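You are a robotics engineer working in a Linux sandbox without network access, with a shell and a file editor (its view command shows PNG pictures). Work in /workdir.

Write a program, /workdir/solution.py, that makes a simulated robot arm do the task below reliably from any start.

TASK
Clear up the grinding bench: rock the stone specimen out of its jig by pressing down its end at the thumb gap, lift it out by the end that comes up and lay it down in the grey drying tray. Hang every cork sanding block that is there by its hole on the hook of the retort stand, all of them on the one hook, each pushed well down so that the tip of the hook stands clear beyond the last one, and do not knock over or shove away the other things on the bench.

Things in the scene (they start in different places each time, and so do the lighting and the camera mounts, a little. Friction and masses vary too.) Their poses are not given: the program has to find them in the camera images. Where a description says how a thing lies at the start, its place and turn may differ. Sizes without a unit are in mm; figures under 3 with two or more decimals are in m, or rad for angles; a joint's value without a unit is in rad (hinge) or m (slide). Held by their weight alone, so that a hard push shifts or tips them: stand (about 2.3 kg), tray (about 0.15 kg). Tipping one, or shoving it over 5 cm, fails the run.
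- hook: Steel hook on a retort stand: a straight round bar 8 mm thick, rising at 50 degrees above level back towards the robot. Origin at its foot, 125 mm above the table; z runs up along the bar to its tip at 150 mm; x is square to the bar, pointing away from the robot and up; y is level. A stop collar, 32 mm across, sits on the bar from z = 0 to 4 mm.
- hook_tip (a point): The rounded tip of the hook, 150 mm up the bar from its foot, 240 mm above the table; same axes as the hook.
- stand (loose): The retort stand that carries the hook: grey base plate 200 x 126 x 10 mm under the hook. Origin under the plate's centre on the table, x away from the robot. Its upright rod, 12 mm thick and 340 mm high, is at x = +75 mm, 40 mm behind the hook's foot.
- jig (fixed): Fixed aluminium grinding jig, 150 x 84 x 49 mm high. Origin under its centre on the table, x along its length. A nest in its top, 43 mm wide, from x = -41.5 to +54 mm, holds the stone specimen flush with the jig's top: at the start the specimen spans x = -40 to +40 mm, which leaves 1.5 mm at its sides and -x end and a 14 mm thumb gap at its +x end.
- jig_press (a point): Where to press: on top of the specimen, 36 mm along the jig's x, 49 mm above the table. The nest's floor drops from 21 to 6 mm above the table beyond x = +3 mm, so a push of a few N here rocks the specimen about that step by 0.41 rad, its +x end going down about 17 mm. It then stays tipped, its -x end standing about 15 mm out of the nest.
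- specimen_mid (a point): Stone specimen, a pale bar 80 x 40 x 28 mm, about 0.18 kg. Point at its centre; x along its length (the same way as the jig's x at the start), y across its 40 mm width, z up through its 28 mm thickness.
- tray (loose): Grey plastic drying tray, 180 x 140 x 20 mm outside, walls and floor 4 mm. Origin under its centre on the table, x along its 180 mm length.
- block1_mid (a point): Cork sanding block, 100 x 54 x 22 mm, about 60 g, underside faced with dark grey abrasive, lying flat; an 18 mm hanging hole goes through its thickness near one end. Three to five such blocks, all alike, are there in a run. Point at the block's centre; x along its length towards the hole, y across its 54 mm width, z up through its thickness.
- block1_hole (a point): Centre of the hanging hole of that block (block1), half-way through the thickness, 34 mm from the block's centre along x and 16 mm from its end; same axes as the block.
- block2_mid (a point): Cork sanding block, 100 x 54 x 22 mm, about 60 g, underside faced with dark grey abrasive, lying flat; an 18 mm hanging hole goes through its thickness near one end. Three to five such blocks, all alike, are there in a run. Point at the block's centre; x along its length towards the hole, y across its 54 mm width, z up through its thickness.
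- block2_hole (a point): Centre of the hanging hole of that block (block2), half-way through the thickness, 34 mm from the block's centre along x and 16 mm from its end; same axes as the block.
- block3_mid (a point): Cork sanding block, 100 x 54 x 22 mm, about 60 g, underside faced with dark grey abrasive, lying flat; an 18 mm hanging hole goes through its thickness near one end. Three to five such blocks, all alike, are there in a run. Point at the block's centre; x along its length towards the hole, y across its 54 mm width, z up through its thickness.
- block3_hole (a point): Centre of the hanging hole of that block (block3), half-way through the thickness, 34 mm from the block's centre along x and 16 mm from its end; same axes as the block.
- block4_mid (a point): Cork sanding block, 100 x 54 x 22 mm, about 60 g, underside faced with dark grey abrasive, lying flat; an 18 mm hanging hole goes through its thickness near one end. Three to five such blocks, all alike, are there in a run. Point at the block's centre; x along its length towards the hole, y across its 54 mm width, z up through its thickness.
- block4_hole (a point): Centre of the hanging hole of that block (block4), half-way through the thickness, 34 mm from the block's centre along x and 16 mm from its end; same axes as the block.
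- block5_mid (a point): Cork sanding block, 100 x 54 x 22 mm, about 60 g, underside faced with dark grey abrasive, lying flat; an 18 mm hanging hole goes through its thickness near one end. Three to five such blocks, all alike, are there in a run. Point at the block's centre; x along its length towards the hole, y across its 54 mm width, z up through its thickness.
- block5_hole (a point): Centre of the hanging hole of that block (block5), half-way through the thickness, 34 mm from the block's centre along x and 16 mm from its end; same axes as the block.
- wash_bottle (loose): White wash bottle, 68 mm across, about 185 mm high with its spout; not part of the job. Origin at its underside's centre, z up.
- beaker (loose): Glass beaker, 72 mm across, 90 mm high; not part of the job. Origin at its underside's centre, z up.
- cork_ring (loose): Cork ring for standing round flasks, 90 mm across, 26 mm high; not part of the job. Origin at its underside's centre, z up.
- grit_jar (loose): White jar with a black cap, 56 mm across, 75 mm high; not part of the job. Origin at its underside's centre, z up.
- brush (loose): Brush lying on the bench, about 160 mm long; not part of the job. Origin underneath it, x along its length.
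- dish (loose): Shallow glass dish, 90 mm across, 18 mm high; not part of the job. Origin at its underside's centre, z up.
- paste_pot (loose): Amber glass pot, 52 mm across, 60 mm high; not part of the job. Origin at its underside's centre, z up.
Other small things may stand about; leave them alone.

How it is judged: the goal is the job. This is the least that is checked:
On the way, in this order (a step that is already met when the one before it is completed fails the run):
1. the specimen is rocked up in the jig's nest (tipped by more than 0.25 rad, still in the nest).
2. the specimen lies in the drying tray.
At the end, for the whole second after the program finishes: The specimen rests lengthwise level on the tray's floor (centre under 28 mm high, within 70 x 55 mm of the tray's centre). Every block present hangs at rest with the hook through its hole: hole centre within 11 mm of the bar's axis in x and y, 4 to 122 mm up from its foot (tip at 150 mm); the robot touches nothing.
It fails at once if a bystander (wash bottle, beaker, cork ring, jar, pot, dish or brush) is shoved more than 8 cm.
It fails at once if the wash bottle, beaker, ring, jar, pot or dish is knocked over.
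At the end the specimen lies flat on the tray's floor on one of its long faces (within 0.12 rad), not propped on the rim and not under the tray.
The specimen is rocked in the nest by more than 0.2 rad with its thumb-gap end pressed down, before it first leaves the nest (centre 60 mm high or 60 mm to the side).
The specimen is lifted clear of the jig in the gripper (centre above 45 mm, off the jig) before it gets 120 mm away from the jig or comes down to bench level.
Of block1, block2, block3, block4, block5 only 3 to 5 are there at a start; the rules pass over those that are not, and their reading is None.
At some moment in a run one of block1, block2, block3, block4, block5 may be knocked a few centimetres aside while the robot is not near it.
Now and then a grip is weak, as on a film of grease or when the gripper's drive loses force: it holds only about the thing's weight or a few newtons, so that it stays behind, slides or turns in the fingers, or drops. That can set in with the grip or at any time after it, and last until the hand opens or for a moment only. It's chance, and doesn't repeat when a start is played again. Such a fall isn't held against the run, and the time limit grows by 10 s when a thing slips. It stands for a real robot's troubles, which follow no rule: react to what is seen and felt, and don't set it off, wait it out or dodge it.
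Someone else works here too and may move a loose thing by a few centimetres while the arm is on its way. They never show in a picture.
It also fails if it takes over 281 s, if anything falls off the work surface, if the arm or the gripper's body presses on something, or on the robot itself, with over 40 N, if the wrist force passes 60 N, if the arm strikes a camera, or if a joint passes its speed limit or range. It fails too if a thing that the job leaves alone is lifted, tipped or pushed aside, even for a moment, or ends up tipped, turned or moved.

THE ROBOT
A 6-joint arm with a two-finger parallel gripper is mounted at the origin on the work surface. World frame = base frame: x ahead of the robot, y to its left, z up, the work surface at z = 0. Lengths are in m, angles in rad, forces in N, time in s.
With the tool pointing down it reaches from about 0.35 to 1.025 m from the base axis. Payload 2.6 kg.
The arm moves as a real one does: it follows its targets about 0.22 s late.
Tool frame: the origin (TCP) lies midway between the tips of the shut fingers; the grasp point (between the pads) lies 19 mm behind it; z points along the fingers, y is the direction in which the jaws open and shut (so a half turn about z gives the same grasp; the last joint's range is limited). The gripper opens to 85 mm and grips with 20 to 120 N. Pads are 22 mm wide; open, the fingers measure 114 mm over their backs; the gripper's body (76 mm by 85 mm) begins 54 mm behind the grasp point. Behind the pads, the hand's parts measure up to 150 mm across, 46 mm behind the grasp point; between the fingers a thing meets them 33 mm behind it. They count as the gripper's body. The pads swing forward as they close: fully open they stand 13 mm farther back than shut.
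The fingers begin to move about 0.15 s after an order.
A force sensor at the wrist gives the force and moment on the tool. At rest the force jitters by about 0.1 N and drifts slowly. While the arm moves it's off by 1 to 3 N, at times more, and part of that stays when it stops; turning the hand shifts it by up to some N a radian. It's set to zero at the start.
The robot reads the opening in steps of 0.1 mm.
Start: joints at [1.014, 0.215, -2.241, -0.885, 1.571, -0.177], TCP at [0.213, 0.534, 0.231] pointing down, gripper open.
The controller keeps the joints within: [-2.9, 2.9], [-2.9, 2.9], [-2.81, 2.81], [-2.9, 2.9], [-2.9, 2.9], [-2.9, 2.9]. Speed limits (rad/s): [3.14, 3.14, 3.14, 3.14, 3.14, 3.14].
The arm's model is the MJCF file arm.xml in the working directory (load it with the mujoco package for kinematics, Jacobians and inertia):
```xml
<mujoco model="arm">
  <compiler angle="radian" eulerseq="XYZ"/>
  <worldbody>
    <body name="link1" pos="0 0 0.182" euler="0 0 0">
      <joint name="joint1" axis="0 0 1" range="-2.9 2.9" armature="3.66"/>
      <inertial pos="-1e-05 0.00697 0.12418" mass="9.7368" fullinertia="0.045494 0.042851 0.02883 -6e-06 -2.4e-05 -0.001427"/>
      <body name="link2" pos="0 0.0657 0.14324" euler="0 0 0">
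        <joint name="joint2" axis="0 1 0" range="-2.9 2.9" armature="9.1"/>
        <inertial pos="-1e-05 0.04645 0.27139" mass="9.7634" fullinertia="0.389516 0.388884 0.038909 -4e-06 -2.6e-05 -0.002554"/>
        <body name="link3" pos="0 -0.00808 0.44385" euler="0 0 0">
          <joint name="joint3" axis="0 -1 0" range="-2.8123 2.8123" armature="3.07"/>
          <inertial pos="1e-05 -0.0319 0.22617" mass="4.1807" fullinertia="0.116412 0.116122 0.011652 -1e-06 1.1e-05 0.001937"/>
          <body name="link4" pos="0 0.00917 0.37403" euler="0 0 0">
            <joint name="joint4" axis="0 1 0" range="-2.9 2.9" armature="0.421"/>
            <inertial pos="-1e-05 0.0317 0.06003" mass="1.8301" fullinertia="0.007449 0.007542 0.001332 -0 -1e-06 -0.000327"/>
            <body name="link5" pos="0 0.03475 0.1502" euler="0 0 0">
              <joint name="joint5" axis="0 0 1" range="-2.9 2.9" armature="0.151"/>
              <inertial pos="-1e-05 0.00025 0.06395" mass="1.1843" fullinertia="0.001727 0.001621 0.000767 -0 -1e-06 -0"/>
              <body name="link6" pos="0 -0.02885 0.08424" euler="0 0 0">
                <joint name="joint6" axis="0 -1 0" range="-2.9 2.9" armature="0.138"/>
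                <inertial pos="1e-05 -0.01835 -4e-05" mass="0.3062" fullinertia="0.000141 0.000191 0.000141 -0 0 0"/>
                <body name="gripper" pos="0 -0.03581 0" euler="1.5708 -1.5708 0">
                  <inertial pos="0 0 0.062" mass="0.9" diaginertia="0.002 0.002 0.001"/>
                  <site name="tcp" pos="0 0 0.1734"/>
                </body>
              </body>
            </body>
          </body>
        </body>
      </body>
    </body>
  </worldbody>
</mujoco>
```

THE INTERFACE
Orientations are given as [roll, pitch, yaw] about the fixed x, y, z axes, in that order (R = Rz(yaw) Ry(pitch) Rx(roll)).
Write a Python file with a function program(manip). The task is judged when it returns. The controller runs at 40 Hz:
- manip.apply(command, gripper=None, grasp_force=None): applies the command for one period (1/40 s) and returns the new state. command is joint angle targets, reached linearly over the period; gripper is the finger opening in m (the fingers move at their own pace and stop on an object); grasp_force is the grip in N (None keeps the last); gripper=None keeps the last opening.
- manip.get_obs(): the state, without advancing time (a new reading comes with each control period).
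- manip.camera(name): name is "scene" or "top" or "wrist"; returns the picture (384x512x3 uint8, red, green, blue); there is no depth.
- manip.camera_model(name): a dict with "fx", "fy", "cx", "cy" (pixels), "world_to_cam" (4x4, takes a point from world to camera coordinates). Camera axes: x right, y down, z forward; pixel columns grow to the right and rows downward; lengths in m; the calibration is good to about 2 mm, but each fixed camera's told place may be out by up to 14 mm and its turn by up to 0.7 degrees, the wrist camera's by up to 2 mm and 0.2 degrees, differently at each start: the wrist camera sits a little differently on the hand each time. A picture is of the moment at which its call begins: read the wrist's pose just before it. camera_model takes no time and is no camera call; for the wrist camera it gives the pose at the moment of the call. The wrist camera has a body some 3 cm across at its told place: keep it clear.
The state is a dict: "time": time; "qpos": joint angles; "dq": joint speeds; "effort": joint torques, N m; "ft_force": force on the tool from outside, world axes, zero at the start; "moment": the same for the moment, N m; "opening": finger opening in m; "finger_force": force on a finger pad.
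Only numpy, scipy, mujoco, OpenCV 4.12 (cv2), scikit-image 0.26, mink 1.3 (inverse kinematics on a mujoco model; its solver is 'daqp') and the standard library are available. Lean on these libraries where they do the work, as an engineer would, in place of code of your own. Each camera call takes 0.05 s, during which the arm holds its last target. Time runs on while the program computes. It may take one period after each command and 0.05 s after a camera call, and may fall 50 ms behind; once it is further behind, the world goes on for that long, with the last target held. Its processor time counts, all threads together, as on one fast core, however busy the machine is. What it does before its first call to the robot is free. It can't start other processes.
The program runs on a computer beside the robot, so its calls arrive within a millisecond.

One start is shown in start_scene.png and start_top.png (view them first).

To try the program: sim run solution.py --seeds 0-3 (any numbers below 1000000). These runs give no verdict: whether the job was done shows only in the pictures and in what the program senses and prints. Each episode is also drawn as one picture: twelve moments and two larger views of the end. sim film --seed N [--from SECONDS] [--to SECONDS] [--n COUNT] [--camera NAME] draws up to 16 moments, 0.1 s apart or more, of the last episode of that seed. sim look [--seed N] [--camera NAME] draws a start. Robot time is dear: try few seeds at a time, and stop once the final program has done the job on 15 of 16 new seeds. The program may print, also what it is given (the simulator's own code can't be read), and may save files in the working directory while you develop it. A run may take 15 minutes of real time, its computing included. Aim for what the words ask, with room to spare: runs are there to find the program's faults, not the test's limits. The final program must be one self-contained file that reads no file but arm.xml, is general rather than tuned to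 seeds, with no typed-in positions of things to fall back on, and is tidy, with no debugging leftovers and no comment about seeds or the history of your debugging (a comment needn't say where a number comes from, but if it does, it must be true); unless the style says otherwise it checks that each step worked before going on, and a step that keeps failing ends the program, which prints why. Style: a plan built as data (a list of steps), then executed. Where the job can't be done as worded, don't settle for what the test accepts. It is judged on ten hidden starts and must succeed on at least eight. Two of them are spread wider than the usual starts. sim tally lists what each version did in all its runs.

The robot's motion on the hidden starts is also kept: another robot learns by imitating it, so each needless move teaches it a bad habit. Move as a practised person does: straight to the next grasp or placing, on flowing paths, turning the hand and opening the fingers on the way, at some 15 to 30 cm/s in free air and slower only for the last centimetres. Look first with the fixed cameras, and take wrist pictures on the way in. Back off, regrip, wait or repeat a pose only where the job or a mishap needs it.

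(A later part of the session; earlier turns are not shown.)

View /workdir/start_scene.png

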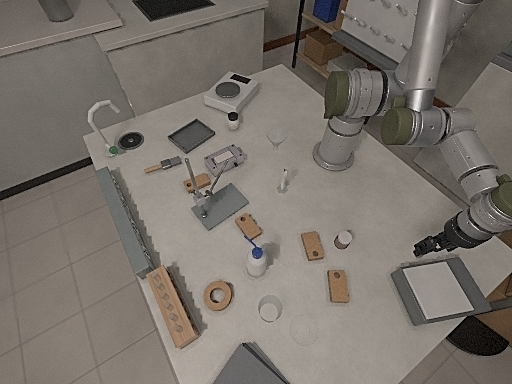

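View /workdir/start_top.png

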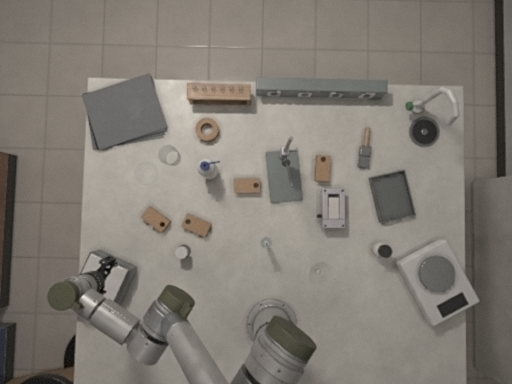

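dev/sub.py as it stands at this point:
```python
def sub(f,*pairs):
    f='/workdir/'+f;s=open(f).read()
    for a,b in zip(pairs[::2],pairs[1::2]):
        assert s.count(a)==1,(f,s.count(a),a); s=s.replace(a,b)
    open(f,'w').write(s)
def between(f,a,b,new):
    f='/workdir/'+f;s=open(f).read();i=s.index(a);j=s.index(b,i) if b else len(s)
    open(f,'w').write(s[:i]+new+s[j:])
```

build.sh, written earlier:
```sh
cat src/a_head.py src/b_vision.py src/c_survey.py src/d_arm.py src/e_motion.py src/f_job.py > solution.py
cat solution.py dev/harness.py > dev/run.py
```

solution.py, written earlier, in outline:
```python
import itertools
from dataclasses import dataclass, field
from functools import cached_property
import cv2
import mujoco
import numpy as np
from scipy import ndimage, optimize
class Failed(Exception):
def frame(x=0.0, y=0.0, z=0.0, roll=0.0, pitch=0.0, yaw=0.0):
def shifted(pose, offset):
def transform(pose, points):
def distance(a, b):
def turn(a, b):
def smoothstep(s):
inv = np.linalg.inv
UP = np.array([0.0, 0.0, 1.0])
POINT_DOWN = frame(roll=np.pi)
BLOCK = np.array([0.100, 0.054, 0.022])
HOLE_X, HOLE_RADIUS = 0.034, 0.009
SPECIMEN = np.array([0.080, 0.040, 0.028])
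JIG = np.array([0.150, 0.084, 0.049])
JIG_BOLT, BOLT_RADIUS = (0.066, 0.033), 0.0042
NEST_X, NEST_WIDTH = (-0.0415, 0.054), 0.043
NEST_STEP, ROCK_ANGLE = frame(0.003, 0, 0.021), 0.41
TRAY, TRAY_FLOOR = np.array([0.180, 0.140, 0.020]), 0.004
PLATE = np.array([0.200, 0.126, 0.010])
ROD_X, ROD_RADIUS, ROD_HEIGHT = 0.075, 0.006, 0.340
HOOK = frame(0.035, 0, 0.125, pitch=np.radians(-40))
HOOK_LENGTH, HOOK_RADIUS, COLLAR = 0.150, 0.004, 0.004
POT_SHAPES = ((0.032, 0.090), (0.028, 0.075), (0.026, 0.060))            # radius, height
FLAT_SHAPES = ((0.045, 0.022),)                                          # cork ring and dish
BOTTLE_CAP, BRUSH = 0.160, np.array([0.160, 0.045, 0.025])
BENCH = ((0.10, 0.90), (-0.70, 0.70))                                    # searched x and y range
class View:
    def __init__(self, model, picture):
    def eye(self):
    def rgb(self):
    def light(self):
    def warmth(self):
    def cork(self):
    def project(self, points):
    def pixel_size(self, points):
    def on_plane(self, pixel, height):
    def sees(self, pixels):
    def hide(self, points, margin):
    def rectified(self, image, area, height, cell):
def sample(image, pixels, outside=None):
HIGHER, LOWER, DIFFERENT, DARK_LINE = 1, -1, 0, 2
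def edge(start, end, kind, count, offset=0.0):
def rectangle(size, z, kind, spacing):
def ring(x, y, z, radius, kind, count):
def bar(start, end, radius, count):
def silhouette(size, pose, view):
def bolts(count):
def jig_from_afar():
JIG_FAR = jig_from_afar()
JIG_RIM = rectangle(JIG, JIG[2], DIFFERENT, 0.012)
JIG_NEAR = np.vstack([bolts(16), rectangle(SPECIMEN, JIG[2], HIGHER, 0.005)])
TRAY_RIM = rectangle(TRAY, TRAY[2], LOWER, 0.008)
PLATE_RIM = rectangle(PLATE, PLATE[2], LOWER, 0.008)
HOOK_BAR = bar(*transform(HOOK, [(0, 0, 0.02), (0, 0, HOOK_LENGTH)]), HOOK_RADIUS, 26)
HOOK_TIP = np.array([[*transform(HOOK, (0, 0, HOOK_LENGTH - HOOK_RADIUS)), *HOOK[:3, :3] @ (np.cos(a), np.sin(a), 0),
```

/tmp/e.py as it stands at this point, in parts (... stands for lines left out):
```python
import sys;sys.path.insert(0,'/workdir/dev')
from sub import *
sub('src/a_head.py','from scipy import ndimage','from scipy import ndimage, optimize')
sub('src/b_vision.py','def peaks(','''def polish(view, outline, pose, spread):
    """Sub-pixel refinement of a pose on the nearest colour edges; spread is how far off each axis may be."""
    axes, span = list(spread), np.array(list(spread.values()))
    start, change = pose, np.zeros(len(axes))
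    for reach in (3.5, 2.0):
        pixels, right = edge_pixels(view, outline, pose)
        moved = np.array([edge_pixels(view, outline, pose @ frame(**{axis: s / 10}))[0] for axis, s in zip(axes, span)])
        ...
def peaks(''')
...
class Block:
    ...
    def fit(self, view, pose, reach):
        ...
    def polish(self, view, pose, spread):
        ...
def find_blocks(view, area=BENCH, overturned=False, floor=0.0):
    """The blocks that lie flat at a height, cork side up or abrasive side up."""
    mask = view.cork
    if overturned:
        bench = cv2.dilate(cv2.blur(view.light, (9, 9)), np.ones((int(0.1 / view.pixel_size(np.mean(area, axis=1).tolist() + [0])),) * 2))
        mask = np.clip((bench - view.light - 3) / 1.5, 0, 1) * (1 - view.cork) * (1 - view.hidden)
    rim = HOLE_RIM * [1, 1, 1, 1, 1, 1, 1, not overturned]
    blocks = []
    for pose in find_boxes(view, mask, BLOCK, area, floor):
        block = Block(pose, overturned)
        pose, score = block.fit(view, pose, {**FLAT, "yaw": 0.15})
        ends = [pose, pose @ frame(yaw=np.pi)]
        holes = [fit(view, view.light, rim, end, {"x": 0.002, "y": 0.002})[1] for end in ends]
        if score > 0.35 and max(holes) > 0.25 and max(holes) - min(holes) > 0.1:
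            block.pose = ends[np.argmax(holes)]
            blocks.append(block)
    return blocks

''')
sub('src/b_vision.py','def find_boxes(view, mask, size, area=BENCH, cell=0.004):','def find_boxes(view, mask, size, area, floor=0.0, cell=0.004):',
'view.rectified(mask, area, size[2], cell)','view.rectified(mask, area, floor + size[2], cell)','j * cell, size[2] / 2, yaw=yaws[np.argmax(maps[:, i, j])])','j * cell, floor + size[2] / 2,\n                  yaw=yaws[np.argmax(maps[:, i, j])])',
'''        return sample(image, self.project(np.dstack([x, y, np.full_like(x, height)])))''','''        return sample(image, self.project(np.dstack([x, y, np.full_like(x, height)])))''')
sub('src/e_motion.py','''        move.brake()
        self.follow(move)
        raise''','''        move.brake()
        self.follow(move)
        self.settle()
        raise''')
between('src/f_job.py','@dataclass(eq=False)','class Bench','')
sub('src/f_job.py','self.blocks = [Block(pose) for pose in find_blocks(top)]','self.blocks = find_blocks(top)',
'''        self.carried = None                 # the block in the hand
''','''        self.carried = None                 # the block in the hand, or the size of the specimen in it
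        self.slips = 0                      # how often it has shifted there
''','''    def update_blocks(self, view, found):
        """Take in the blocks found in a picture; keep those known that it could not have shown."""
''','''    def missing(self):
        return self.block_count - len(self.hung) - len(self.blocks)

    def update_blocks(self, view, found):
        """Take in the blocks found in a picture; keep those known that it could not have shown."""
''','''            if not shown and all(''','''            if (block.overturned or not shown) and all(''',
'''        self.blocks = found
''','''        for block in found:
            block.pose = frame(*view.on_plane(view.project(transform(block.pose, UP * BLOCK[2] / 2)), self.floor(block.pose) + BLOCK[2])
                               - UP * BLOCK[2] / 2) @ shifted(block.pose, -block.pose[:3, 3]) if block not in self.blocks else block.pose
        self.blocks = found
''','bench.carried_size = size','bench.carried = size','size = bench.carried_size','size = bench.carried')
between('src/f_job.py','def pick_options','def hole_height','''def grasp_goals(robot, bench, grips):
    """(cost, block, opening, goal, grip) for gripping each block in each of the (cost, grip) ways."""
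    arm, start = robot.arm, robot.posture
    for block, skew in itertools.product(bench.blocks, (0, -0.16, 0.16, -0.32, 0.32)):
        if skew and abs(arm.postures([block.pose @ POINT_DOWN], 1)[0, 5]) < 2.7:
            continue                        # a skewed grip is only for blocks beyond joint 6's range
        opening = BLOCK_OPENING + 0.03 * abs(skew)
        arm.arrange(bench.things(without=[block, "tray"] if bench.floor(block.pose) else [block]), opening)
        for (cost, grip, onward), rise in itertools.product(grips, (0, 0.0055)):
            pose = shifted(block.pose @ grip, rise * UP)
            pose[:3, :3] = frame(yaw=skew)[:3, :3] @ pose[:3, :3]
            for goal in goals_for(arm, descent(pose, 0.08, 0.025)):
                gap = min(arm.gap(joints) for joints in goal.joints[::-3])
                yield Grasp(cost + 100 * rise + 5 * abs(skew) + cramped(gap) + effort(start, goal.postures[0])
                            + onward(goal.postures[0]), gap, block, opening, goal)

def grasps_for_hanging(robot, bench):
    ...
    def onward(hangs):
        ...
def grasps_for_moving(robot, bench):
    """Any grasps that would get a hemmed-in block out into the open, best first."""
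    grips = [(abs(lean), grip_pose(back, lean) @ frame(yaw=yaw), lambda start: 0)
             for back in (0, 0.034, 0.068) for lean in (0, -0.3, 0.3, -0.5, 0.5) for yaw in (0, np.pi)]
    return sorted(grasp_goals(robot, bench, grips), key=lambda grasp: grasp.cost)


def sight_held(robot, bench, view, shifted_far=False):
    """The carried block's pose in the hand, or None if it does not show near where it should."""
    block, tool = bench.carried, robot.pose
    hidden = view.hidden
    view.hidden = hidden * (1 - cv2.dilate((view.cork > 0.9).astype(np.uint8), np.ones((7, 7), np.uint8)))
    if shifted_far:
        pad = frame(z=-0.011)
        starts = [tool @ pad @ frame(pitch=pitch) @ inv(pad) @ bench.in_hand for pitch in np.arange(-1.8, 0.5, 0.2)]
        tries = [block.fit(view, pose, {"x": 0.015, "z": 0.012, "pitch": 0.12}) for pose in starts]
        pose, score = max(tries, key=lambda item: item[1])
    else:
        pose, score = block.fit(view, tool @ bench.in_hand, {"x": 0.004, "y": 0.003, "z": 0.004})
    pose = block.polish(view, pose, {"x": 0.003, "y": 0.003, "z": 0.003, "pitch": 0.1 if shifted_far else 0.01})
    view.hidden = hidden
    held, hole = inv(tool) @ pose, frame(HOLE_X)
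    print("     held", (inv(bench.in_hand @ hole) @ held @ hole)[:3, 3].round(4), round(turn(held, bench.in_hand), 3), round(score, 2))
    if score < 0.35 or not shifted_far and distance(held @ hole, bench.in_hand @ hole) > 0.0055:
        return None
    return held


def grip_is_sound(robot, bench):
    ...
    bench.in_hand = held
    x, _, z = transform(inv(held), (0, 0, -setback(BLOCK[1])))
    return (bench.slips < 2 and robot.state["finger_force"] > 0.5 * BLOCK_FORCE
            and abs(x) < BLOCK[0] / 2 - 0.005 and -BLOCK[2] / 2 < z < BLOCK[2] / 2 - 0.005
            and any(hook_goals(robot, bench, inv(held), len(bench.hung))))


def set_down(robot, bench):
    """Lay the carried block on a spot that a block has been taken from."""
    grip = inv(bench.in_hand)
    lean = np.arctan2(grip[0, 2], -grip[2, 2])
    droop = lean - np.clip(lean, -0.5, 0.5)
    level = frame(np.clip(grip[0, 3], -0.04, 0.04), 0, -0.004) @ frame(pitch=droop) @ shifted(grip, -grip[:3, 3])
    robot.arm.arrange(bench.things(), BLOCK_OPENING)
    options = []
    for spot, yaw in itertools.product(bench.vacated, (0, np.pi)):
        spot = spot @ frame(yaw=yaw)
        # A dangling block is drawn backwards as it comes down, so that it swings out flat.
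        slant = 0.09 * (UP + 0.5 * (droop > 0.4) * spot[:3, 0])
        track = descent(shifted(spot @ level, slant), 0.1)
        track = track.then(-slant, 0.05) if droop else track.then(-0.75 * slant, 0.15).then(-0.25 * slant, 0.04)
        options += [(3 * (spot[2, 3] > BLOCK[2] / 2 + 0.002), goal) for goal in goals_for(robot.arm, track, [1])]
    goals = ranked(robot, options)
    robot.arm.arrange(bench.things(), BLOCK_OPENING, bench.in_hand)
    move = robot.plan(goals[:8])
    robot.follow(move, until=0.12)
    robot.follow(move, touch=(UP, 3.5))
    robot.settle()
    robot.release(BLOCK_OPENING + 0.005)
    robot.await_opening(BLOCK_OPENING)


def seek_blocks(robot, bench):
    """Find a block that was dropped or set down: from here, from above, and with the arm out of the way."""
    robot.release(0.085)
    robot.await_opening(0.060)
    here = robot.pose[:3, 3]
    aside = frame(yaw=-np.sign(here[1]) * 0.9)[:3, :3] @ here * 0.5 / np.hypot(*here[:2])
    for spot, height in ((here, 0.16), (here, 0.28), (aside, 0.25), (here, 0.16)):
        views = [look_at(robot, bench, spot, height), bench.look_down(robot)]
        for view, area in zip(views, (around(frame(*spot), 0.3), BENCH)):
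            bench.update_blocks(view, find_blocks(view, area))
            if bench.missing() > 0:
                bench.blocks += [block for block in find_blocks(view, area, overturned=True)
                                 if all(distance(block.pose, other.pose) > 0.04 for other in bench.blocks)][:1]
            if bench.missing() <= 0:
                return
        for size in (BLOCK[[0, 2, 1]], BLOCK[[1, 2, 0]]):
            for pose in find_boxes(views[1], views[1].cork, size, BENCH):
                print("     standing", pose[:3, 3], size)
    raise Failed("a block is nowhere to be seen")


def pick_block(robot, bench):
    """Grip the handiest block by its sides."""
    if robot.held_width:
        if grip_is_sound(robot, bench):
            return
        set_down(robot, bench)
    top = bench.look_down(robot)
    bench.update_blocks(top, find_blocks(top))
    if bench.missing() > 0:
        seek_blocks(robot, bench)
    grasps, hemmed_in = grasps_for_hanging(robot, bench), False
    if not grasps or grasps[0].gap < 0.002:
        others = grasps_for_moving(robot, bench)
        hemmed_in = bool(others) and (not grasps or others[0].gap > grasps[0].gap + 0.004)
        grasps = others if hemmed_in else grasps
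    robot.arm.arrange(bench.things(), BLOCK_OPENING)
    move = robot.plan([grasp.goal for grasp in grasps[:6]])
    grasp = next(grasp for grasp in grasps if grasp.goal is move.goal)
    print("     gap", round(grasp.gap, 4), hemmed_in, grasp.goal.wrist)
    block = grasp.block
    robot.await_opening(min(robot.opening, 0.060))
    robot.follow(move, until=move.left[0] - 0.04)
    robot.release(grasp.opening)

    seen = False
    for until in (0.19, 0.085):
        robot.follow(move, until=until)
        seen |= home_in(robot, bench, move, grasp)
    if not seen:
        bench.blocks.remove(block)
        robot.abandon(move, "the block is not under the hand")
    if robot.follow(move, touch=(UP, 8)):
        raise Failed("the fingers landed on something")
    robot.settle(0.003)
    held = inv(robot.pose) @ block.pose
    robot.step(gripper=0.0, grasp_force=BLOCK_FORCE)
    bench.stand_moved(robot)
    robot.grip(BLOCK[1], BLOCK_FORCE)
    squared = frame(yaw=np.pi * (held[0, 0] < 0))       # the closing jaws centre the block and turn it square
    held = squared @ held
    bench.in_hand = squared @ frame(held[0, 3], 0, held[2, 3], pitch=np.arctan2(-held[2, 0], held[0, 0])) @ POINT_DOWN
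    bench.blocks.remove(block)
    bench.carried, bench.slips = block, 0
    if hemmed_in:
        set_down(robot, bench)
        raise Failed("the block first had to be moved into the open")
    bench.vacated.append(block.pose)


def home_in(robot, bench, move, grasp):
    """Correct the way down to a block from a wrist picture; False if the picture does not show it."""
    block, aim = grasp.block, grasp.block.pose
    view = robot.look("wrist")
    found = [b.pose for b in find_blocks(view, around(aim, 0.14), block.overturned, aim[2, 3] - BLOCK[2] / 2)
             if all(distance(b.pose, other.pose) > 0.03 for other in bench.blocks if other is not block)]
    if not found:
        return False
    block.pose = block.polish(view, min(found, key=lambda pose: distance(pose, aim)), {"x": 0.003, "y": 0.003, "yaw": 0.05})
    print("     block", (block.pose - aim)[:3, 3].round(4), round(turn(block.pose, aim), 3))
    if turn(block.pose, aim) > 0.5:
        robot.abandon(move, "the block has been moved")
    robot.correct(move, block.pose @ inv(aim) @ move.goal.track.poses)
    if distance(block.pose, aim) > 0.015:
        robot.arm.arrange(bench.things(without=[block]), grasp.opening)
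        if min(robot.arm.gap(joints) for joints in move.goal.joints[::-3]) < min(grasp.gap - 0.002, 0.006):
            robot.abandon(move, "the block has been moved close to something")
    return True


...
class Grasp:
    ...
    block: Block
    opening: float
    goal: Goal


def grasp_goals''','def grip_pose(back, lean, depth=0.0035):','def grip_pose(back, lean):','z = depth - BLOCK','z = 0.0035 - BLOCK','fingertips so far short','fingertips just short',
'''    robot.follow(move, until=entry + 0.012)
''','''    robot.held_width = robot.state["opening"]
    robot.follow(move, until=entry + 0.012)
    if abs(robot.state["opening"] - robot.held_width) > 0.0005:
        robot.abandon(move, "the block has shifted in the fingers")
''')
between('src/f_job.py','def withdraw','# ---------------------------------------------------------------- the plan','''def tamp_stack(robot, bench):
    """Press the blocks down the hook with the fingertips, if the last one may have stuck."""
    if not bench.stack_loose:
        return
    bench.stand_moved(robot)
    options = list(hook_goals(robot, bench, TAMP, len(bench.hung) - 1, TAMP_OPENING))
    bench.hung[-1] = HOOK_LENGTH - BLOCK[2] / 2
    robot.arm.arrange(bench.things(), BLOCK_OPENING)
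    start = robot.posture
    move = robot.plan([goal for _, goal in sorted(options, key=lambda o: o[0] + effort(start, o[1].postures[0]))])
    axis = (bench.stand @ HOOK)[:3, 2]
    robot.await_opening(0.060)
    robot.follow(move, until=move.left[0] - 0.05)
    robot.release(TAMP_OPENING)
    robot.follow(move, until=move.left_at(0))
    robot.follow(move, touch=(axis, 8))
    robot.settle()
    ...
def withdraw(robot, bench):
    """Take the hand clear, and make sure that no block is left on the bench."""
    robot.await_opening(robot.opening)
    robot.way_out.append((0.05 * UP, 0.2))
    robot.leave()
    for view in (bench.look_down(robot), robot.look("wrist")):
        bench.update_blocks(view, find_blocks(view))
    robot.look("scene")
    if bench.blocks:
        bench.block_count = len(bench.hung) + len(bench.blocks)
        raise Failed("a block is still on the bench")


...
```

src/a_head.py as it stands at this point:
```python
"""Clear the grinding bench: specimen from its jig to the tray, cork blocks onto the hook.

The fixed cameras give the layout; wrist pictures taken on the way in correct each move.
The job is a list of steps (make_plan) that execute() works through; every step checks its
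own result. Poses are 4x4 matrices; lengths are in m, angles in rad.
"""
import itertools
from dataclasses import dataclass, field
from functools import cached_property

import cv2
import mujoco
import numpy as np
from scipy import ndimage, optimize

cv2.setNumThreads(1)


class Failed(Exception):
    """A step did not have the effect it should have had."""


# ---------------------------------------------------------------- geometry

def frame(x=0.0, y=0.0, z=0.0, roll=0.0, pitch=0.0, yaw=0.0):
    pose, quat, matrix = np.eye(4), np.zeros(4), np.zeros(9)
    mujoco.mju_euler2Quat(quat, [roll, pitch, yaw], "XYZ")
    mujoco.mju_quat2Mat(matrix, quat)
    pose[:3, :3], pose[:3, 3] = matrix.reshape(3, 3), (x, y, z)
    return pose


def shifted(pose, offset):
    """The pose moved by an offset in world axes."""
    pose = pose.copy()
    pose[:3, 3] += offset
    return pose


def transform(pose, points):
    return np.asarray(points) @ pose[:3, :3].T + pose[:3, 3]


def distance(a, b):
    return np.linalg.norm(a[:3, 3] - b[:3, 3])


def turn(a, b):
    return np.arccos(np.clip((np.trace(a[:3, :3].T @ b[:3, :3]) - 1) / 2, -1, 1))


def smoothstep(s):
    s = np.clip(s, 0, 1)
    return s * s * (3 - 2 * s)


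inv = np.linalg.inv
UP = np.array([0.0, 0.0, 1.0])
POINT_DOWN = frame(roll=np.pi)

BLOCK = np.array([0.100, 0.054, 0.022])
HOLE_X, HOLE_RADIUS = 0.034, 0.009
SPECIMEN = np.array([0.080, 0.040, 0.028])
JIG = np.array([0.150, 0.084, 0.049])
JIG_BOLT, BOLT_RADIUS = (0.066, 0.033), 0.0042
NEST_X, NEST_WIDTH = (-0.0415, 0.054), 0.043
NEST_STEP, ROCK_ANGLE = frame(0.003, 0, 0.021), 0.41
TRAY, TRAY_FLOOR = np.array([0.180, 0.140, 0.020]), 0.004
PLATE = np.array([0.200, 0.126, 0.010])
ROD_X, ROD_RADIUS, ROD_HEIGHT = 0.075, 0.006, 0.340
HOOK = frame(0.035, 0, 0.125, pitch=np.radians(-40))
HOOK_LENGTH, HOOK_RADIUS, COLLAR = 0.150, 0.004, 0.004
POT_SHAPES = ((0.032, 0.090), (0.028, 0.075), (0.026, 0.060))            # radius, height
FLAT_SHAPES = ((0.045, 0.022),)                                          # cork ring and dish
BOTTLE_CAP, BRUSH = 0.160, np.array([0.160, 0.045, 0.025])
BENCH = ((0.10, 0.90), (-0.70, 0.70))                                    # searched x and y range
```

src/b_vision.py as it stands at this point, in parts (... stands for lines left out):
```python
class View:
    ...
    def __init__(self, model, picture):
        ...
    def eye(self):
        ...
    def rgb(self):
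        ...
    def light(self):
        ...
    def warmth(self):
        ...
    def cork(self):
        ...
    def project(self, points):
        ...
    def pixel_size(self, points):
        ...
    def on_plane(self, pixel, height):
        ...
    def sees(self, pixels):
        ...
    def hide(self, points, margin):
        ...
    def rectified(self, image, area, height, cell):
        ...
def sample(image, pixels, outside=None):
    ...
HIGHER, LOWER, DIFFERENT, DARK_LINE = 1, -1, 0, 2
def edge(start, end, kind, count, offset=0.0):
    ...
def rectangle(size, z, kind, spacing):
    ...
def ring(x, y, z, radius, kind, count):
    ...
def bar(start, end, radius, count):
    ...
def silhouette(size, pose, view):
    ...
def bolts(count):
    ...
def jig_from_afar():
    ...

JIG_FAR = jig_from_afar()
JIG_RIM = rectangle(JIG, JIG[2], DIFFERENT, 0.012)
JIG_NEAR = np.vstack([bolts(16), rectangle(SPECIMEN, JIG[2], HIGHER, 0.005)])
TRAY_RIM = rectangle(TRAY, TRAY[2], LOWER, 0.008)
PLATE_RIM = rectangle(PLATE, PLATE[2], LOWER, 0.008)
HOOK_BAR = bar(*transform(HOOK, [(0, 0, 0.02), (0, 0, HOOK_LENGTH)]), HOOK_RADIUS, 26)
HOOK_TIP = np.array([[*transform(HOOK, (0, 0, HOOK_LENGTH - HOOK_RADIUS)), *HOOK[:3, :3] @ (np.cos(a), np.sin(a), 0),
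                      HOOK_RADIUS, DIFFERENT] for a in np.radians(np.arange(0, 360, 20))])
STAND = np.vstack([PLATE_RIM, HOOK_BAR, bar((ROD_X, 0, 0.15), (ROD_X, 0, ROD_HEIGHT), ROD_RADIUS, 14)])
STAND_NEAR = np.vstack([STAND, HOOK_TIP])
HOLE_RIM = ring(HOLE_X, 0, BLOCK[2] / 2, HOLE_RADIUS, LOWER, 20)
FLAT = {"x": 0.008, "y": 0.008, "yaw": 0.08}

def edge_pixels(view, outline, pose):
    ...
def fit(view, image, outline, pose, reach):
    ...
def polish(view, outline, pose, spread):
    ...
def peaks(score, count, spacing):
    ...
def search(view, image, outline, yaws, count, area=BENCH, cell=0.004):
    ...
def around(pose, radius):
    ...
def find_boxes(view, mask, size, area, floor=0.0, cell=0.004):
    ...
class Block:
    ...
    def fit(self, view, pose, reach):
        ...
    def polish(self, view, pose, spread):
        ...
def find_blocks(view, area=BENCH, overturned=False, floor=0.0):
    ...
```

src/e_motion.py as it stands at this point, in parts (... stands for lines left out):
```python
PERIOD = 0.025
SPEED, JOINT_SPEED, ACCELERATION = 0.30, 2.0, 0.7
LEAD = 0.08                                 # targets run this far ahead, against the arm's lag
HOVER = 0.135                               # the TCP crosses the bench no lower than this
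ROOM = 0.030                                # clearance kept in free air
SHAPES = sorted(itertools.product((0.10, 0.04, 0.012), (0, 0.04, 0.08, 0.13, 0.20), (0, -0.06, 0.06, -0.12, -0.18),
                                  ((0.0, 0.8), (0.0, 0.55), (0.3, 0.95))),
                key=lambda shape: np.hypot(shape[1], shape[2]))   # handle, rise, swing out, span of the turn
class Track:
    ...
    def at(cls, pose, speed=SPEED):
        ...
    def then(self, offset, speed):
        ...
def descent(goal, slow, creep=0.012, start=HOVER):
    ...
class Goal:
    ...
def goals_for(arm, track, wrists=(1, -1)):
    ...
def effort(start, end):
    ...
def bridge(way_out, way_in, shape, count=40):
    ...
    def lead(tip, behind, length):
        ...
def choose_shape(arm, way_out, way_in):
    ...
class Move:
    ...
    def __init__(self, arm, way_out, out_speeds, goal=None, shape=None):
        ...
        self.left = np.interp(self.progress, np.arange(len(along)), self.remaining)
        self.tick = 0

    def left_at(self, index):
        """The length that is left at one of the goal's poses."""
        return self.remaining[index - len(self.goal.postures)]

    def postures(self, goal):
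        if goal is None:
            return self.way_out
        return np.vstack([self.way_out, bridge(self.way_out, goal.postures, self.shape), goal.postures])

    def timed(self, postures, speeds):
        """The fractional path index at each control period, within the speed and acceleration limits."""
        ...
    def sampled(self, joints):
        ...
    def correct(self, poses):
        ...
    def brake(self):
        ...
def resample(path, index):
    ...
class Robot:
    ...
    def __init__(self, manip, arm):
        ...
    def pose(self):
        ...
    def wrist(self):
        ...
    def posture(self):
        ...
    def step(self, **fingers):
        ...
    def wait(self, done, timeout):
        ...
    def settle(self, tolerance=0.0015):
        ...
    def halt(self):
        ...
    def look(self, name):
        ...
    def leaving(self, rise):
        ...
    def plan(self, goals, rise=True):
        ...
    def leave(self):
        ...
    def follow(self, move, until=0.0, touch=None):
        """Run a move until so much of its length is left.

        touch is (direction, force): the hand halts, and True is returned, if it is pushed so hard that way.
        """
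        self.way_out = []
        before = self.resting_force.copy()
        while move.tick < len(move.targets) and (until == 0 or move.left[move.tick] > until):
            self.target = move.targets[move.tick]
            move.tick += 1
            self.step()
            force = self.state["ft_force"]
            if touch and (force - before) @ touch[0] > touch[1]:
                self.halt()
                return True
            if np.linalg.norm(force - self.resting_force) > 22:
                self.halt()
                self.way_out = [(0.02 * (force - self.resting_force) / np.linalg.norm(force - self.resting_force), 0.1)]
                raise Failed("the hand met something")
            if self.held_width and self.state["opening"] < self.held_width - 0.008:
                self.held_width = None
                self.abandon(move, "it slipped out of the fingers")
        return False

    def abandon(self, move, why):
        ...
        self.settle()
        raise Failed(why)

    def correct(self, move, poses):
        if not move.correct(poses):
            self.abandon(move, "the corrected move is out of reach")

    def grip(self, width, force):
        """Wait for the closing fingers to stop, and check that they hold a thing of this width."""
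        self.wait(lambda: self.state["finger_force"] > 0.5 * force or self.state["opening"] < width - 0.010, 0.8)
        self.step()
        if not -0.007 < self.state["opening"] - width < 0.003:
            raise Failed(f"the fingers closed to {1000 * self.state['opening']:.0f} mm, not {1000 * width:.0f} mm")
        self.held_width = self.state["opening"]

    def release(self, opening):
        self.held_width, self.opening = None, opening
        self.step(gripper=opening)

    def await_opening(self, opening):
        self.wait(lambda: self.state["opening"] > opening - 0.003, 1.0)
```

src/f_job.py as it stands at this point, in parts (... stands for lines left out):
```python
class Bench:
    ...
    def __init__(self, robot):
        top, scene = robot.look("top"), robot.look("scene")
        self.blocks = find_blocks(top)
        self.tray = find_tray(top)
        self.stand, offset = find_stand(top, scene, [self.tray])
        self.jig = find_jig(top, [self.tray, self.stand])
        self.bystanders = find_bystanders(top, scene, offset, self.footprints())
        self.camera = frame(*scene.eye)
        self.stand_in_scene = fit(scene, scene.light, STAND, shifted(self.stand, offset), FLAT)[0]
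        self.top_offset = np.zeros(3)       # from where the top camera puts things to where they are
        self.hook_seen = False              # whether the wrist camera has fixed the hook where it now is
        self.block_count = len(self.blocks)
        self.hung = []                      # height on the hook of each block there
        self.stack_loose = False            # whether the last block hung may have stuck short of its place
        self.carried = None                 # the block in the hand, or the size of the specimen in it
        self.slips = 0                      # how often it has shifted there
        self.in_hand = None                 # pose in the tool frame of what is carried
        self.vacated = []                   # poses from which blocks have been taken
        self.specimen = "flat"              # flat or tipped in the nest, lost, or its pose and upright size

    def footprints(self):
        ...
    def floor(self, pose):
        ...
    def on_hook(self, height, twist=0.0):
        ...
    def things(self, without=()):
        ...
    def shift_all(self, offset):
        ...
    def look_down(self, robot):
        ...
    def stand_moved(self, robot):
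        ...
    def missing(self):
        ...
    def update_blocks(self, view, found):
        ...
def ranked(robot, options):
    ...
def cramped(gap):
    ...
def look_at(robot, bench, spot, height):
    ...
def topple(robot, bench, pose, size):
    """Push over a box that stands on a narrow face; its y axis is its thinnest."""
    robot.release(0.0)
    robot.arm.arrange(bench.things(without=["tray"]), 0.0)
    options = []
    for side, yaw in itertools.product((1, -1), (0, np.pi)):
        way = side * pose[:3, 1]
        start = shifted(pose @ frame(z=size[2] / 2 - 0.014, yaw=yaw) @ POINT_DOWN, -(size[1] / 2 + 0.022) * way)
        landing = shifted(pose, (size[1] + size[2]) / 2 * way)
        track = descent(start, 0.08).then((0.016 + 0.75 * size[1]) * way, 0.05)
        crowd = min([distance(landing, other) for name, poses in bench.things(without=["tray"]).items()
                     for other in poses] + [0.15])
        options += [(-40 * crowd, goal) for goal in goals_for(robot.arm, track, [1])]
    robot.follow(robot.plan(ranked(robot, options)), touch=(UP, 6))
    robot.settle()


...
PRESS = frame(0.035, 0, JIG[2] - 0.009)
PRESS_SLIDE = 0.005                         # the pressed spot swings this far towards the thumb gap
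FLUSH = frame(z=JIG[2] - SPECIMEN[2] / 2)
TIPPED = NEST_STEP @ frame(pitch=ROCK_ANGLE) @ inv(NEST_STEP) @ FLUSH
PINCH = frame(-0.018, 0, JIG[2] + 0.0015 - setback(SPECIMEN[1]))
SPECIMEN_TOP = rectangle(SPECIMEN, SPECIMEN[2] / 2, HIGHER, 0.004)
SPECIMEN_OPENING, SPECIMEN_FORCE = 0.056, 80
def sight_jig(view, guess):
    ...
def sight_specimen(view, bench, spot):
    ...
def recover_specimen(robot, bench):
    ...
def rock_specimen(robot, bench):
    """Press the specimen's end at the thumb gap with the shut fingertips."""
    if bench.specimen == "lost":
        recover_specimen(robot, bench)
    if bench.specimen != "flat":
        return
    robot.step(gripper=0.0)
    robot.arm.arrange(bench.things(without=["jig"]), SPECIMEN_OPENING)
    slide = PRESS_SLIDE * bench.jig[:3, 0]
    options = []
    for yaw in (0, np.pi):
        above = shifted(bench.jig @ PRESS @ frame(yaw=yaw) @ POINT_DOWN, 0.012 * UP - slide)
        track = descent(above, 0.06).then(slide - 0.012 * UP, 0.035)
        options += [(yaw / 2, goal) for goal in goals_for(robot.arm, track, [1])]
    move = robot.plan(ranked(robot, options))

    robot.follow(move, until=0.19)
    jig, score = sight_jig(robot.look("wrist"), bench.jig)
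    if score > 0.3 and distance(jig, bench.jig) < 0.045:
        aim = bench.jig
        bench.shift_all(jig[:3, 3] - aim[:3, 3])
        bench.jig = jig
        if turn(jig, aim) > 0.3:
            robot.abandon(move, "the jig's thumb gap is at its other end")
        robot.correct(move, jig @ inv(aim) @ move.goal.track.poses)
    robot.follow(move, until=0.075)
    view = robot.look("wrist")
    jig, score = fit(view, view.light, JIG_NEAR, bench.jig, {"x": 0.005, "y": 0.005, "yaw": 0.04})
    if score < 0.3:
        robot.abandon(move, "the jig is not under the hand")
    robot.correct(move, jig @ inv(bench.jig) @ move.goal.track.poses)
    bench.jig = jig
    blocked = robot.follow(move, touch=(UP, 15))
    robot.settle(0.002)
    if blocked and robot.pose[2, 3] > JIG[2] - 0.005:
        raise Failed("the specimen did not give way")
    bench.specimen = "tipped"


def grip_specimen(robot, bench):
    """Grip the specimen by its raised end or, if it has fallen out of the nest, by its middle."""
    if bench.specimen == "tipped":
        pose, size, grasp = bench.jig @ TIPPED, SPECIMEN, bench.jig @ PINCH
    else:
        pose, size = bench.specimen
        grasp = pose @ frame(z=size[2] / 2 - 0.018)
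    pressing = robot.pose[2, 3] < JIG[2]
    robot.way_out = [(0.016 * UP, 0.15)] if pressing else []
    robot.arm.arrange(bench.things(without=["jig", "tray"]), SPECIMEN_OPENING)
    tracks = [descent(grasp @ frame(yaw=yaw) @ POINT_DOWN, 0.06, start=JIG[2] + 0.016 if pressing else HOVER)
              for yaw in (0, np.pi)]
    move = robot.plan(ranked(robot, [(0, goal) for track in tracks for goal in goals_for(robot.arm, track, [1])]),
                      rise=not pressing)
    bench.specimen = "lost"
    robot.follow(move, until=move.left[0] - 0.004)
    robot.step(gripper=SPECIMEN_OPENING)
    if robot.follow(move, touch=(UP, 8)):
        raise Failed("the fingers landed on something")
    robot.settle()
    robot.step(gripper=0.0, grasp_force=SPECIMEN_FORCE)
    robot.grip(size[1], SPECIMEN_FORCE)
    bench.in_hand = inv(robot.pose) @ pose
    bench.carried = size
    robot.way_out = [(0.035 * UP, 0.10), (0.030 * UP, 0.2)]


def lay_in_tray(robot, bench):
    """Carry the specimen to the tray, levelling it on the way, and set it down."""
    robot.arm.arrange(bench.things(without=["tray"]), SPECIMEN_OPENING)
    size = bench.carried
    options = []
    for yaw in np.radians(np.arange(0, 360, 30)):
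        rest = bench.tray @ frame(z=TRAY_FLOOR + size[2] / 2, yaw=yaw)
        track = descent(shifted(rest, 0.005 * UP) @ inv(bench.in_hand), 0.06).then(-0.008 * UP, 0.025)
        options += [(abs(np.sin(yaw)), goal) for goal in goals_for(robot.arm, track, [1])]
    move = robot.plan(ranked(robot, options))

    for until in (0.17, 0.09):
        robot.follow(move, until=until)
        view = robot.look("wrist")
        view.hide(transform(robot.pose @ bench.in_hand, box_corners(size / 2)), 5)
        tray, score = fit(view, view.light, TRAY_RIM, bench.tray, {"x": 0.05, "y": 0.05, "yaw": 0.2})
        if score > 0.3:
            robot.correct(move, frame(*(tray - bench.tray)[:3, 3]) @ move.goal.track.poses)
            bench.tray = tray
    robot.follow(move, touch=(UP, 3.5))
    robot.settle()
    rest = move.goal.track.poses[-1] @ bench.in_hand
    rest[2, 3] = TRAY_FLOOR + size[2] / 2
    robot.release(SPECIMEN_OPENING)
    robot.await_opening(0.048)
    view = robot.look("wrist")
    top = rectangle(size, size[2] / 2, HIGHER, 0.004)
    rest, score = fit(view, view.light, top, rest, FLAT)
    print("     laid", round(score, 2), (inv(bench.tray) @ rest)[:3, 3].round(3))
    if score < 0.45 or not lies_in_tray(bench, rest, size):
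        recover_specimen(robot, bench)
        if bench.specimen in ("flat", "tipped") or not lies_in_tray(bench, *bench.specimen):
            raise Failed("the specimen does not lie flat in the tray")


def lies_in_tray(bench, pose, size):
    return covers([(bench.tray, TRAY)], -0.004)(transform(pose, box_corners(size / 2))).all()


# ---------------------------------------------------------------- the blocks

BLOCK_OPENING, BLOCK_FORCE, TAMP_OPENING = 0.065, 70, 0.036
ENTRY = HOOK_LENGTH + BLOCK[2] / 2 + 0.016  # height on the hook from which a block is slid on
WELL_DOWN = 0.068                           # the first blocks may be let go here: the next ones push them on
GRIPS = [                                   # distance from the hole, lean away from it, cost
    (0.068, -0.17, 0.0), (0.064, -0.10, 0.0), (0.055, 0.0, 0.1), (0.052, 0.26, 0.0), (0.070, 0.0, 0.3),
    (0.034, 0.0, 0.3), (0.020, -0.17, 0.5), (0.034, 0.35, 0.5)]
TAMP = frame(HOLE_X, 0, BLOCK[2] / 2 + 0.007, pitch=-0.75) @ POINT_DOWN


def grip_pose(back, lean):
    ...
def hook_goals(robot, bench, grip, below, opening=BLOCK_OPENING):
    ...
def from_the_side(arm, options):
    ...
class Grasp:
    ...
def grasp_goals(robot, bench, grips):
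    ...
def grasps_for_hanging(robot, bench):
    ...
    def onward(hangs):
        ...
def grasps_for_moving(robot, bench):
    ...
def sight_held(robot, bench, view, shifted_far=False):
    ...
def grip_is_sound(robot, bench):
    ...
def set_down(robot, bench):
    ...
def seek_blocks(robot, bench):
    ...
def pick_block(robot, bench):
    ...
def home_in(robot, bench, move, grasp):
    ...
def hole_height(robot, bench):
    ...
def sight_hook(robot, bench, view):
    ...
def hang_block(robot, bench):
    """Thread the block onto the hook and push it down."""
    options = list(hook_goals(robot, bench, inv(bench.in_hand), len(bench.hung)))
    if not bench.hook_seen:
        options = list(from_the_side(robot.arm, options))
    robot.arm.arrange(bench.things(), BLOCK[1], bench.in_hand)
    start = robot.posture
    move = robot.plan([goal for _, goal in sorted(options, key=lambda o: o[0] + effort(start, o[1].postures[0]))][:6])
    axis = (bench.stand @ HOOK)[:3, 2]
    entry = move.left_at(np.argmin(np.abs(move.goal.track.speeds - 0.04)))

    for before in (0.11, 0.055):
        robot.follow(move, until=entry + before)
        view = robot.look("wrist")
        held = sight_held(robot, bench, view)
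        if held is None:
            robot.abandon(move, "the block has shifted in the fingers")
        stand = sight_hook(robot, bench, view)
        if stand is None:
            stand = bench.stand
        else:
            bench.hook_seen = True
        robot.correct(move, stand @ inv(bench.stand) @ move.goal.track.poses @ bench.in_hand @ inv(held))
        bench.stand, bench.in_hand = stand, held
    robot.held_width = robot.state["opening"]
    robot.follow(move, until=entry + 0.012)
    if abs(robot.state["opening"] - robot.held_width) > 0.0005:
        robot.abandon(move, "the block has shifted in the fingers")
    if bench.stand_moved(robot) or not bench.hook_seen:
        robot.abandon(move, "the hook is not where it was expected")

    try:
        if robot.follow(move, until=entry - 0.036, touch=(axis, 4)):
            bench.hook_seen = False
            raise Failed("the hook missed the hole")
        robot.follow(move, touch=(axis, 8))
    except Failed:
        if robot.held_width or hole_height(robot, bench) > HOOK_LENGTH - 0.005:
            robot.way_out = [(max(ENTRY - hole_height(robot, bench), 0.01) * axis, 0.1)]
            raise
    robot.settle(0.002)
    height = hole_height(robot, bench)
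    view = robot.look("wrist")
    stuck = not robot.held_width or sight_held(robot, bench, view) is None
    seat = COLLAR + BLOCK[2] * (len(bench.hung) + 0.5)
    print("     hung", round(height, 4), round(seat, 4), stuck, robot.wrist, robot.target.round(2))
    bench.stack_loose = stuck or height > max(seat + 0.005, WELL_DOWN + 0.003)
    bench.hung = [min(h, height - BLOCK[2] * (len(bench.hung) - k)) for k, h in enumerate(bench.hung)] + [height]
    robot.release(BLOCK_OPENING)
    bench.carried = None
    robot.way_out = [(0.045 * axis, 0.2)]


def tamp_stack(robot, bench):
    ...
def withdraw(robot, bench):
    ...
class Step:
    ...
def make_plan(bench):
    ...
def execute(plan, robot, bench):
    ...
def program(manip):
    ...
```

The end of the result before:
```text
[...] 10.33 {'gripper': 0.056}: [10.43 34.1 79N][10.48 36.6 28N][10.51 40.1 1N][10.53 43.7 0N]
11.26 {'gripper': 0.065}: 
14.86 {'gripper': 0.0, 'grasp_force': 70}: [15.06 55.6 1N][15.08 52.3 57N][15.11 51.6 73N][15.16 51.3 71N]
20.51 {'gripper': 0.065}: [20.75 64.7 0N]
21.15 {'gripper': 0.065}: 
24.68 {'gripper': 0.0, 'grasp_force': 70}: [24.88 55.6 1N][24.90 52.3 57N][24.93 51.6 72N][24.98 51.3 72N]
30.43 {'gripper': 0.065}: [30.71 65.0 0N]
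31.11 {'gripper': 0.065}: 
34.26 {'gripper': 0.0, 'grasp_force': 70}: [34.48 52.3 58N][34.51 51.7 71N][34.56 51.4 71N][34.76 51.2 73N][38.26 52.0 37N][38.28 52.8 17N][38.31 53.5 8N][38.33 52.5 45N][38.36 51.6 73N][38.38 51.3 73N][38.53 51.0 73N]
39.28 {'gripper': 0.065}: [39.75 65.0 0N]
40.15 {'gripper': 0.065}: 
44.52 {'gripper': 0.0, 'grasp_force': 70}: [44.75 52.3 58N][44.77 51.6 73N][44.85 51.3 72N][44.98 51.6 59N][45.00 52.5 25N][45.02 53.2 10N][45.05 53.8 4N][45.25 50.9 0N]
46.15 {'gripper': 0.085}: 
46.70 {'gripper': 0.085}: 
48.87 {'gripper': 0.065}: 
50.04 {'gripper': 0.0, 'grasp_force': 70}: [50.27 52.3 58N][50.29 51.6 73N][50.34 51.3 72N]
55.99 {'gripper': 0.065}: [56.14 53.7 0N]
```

```bash
cd /workdir && cat > /tmp/e.py <<'E'
import sys;sys.path.insert(0,'dev')
from sub import *
sub('src/a_head.py','from dataclasses import dataclass, field','from dataclasses import dataclass')
sub('src/b_vision.py','(0, 0, HOOK_LENGTH - HOOK_RADIUS)), *HOOK','(0, 0, HOOK_LENGTH)), *HOOK')
sub('src/e_motion.py',
'''    def postures(self, goal):
        if goal is None''','''    def left_when_turned(self, tolerance):
        """The length that is left once the wrist is turned nearly as it will be at the goal."""
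        off = np.linalg.norm((self.postures(self.goal) - self.goal.postures[0])[:, 3:], axis=1)
        return self.remaining[np.argmax(off < tolerance)]

    def postures(self, goal):
        if goal is None''')
between('src/e_motion.py','    def grip(self','    def release(','''    def grip(self, width, force, meanwhile=lambda: None):
        """Close the fingers on a thing of this width, a second time if the grip feels weak."""
        for _ in range(2):
            self.step(gripper=0.0, grasp_force=force)
            meanwhile()
            self.wait(lambda: self.state["finger_force"] > 0.8 * force or self.state["opening"] < width - 0.010, 0.6)
            self.step()
            closed_to, firm = self.state["opening"], self.state["finger_force"] > 0.5 * force
            if firm and -0.007 < closed_to - width < 0.007:
                self.held_width = closed_to
                return
            self.release(self.opening)
            self.await_opening(self.opening)
            if firm or abs(closed_to - width) > 0.007:
                break
        raise Failed(f"no firm grip: the fingers closed to {1000 * closed_to:.0f} mm for {1000 * width:.0f} mm")

''')
sub('src/e_motion.py','self.state["opening"] < self.held_width - 0.008:','self.state["opening"] < self.held_width - 0.012:')
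sub('src/f_job.py',
'''    robot.step(gripper=SPECIMEN_OPENING)
''','''    robot.release(SPECIMEN_OPENING)
''',
'''    robot.step(gripper=0.0, grasp_force=SPECIMEN_FORCE)
''','',
'''    robot.step(gripper=0.0)
    robot.arm.arrange(bench.things(without=["jig"])''','''    robot.release(0.0)
    robot.arm.arrange(bench.things(without=["jig"])''',
'''        self.vacated = [] ''','''        self.missed = []                    # tool poses at which a grasp has come to nothing
        self.vacated = [] ''',
'''    for block, skew in itertools.product(bench.blocks, (0, -0.16, 0.16, -0.32, 0.32)):
        if skew and abs(arm.postures([block.pose @ POINT_DOWN], 1)[0, 5]) < 2.7:
            continue                        # a skewed grip is only for blocks beyond joint 6's range
        opening = BLOCK_OPENING + 0.03 * abs(skew)
        arm.arrange(bench.things(without=[block, "tray"] if bench.floor(block.pose) else [block]), opening)
        for (cost, grip, onward), rise in itertools.product(grips, (0, 0.0055)):
            pose = shifted(block.pose @ grip, rise * UP)
            pose[:3, :3] = frame(yaw=skew)[:3, :3] @ pose[:3, :3]
            for goal in goals_for(arm, descent(pose, 0.08, 0.025)):
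                gap = min(arm.gap(joints) for joints in goal.joints[::-3])
                yield Grasp(cost + 100 * rise + 5 * abs(skew) + cramped(gap) + effort(start, goal.postures[0])
                            + onward(goal.postures[0]), gap, block, opening, goal)
''','''    for block, (cost, grip, onward) in itertools.product(bench.blocks, grips):
        roll = arm.postures([block.pose @ grip], 1)[0, 5]
        beyond = abs(roll) - ROLL_LIMIT
        skews = [0.0] if beyond < 0 else np.sign(roll) * np.array([beyond, beyond + 2 * (ROLL_LIMIT - np.pi)])
        for skew, rise in itertools.product(skews, (0, 0.0055)):
            opening = BLOCK_OPENING + 0.03 * abs(skew)
            arm.arrange(bench.things(without=[block]), opening)
            pose = shifted(block.pose @ grip, rise * UP)
            pose[:3, :3] = frame(yaw=skew)[:3, :3] @ pose[:3, :3]
            track = descent(pose, 0.08, 0.025)
            if abs(skew) > 0.08:            # one finger pushes the block's end round until it lies square to the jaws
                track = track.then(0.055 * skew * np.sign(grip[0, 3]) * block.pose[:3, 1], 0.06)
            missed = sum(distance(pose, other) < 0.012 for other in bench.missed)
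            for goal in goals_for(arm, track):
                gap = min(arm.gap(joints) for joints in goal.joints[::-3])
                yield Grasp(cost + 100 * rise + 5 * abs(skew) + 3 * missed + cramped(gap)
                            + effort(start, goal.postures[0]) + onward(goal.postures[0]), gap, block, opening, goal)
''',
'''WELL_DOWN = 0.068 ''','''ROLL_LIMIT = 2.82                           # a block that needs more of joint 6 than this is approached askew
WELL_DOWN = 0.068 ''')
between('src/f_job.py','def sight_held(','def set_down(','''def sight_held(robot, bench, view, pitches=(0.0,)):
    """The carried block's pose in the hand, tried at some pitches about the pads; None if it does not show."""
    block, tool = bench.carried, robot.pose
    hidden = view.hidden
    view.hidden = hidden * (1 - cv2.dilate((view.cork > 0.9).astype(np.uint8), np.ones((7, 7), np.uint8)))
    pads = frame(z=-0.011)
    starts = [tool @ pads @ frame(pitch=pitch) @ inv(pads) @ bench.in_hand for pitch in pitches]
    reach = {"x": 0.008, "y": 0.005, "z": 0.008, "yaw": 0.12} if len(starts) == 1 else {"x": 0.015, "z": 0.012, "pitch": 0.12}
    pose, score = max((block.fit(view, start, reach) for start in starts), key=lambda item: item[1])
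    level = {"x": 0.003, "y": 0.003, "yaw": 0.05}
    pose = block.polish(view, pose, {**level, "z": 0.003, "pitch": 0.05})
    change = inv(tool @ bench.in_hand) @ pose
    if abs(transform(change, (HOLE_X, 0, 0))[2]) < 0.005 and change[2, 2] > np.cos(0.12):
        # So small a change in depth is beyond what the picture can tell: the block has stayed in its plane.
        flat = frame(*change[:2, 3], yaw=np.arctan2(change[1, 0], change[0, 0]))
        pose = block.polish(view, tool @ bench.in_hand @ flat, level)
    view.hidden = hidden
    print("     held", hole_shift(bench, inv(tool) @ pose).round(4), round(transform(change, (HOLE_X, 0, 0))[2], 4), round(change[2, 0], 3), round(change[1, 0], 3), round(score, 2))
    return inv(tool) @ pose if score > 0.4 else None


def hole_shift(bench, held):
    """How far the carried block's hole is from where it was in the hand, in the block's axes."""
    return transform(inv(bench.in_hand) @ held, (HOLE_X, 0, 0)) - (HOLE_X, 0, 0)


def has_slipped(bench, held):
    return held is None or np.any(np.abs(hole_shift(bench, held)) > (0.006, 0.012, 0.006))


def grip_is_sound(robot, bench):
    """Measure how the block now sits in the hand; True if it can be hung like that."""
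    view = robot.look("wrist")
    held = sight_held(robot, bench, view)
    if has_slipped(bench, held):
        held = sight_held(robot, bench, view, np.arange(-1.8, 0.5, 0.2))
        bench.slips += 1
    if held is None:
        return False
    bench.in_hand = held
    x, _, z = transform(inv(held), (0, 0, -setback(BLOCK[1])))
    return (bench.slips < 2 and robot.state["finger_force"] > 0.5 * BLOCK_FORCE
            and abs(x) < BLOCK[0] / 2 - 0.005 and -BLOCK[2] / 2 < z < BLOCK[2] / 2 - 0.005
            and any(hook_goals(robot, bench, inv(held), len(bench.hung))))


''')
between('src/f_job.py','    seen = False\n    for until in (0.19, 0.085)','def home_in(','''    bench.missed.append(grasp.goal.track.poses[-1])
    seen, turned = False, move.left_when_turned(0.3) - 0.02
    for until in (min(0.19, turned), 0.085):
        robot.follow(move, until=until)
        seen |= home_in(robot, bench, move, grasp)
    if not seen:
        bench.blocks.remove(block)
        robot.abandon(move, "the block is not under the hand")
    if robot.follow(move, touch=(UP, 8)):
        raise Failed("the fingers landed on something")
    robot.settle(0.003)
    robot.grip(BLOCK[1], BLOCK_FORCE, meanwhile=lambda: bench.stand_moved(robot))
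    bench.missed.pop()
    bench.blocks.remove(block)
    bench.carried, bench.slips = block, 0
    held = inv(robot.pose) @ block.pose
    heading = np.pi * (held[0, 0] < 0)
    upright = inv(POINT_DOWN) @ frame(yaw=heading) @ held
    bench.in_hand = frame(yaw=heading) @ POINT_DOWN @ frame(
        upright[0, 3], 0, upright[2, 3], pitch=np.arctan2(-upright[2, 0], upright[0, 0]))
    held = sight_held(robot, bench, robot.look("wrist"))
    if held is not None:
        bench.in_hand = held
    if hemmed_in:
        set_down(robot, bench)
        raise Failed("the block first had to be moved into the open")
    bench.vacated.append(block.pose)


''')
sub('src/f_job.py',
'''        held = sight_held(robot, bench, view)
        if held is None:
            robot.abandon(move, "the block has shifted in the fingers")
        stand = sight_hook(robot, bench, view)
''','''        held = sight_held(robot, bench, view)
        if has_slipped(bench, held):
            robot.abandon(move, "the block has shifted in the fingers")
        stand = sight_hook(robot, bench, view) if turn(robot.pose, move.goal.track.poses[0]) < 0.5 else None
''',
'''    if abs(robot.state["opening"] - robot.held_width) > 0.0005:
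        robot.abandon(move, "the block has shifted in the fingers")
''','''    if has_slipped(bench, sight_held(robot, bench, robot.look("wrist"))):
        robot.abandon(move, "the block has shifted in the fingers")
''',
'''    robot.held_width = robot.state["opening"]
    robot.follow(move, until=entry + 0.012)''','''    robot.follow(move, until=entry + 0.012)''',
'''    options = list(hook_goals(robot, bench, inv(bench.in_hand), len(bench.hung)))
    if not bench.hook_seen''','''    del bench.hung[bench.block_count - 1:]
    options = list(hook_goals(robot, bench, inv(bench.in_hand), len(bench.hung)))
    if not bench.hook_seen''',
'''    try:
        if robot.follow(move, until=entry - 0.036''','''    seated = False
    try:
        if robot.follow(move, until=entry - 0.036''',
'''        robot.follow(move, touch=(axis, 8))
    except Failed:''','''        seated = robot.follow(move, touch=(axis, 8))
    except Failed:''',
'''    view = robot.look("wrist")
    stuck = not robot.held_width or sight_held(robot, bench, view) is None
''','''    stuck = not robot.held_width or not seated and has_slipped(bench, sight_held(robot, bench, robot.look("wrist")))
''',
'round(seat, 4), stuck,','round(seat, 4), seated, stuck,',
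'''        bench.block_count = len(bench.hung) + len(bench.blocks)
''','',
'''    if bench.missing() > 0:
        seek_blocks(robot, bench)
''','''    if not bench.hung:
        bench.block_count = max(bench.block_count, len(bench.blocks))
    if bench.missing() > 0:
        seek_blocks(robot, bench)
''',
'''    raise Failed("a block is nowhere to be seen")''','''    if not bench.blocks:
        raise Failed("a block is nowhere to be seen")''')
E
python /tmp/e.py && export OMP_NUM_THREADS=1 OPENBLAS_NUM_THREADS=1 && sh dev/build.sh && python - <<'E'
from solution import *
a=Arm()
for yaw in (0,0.2): print(a.postures([frame(.5,0,.02,yaw=yaw)@POINT_DOWN],1))
# in-hand squaring check
for g in (grip_pose(.068,-.17),grip_pose(0,.3)@frame(yaw=np.pi)):
    held=inv(g);heading=np.pi*(held[0,0]<0);u=inv(POINT_DOWN)@frame(yaw=heading)@held
    print(np.abs(frame(yaw=heading)@POINT_DOWN@frame(u[0,3],0,u[2,3],pitch=np.arctan2(-u[2,0],u[0,0]))-held).max())
E
```

```text
[[ 0.5         0.          0.02        1.57079633  1.57079633 -0.20450245]]
[[ 0.5         0.          0.02        1.57079633  1.57079633 -0.40450245]]
3.3306690738754696e-16
3.3306690738754696e-16
```

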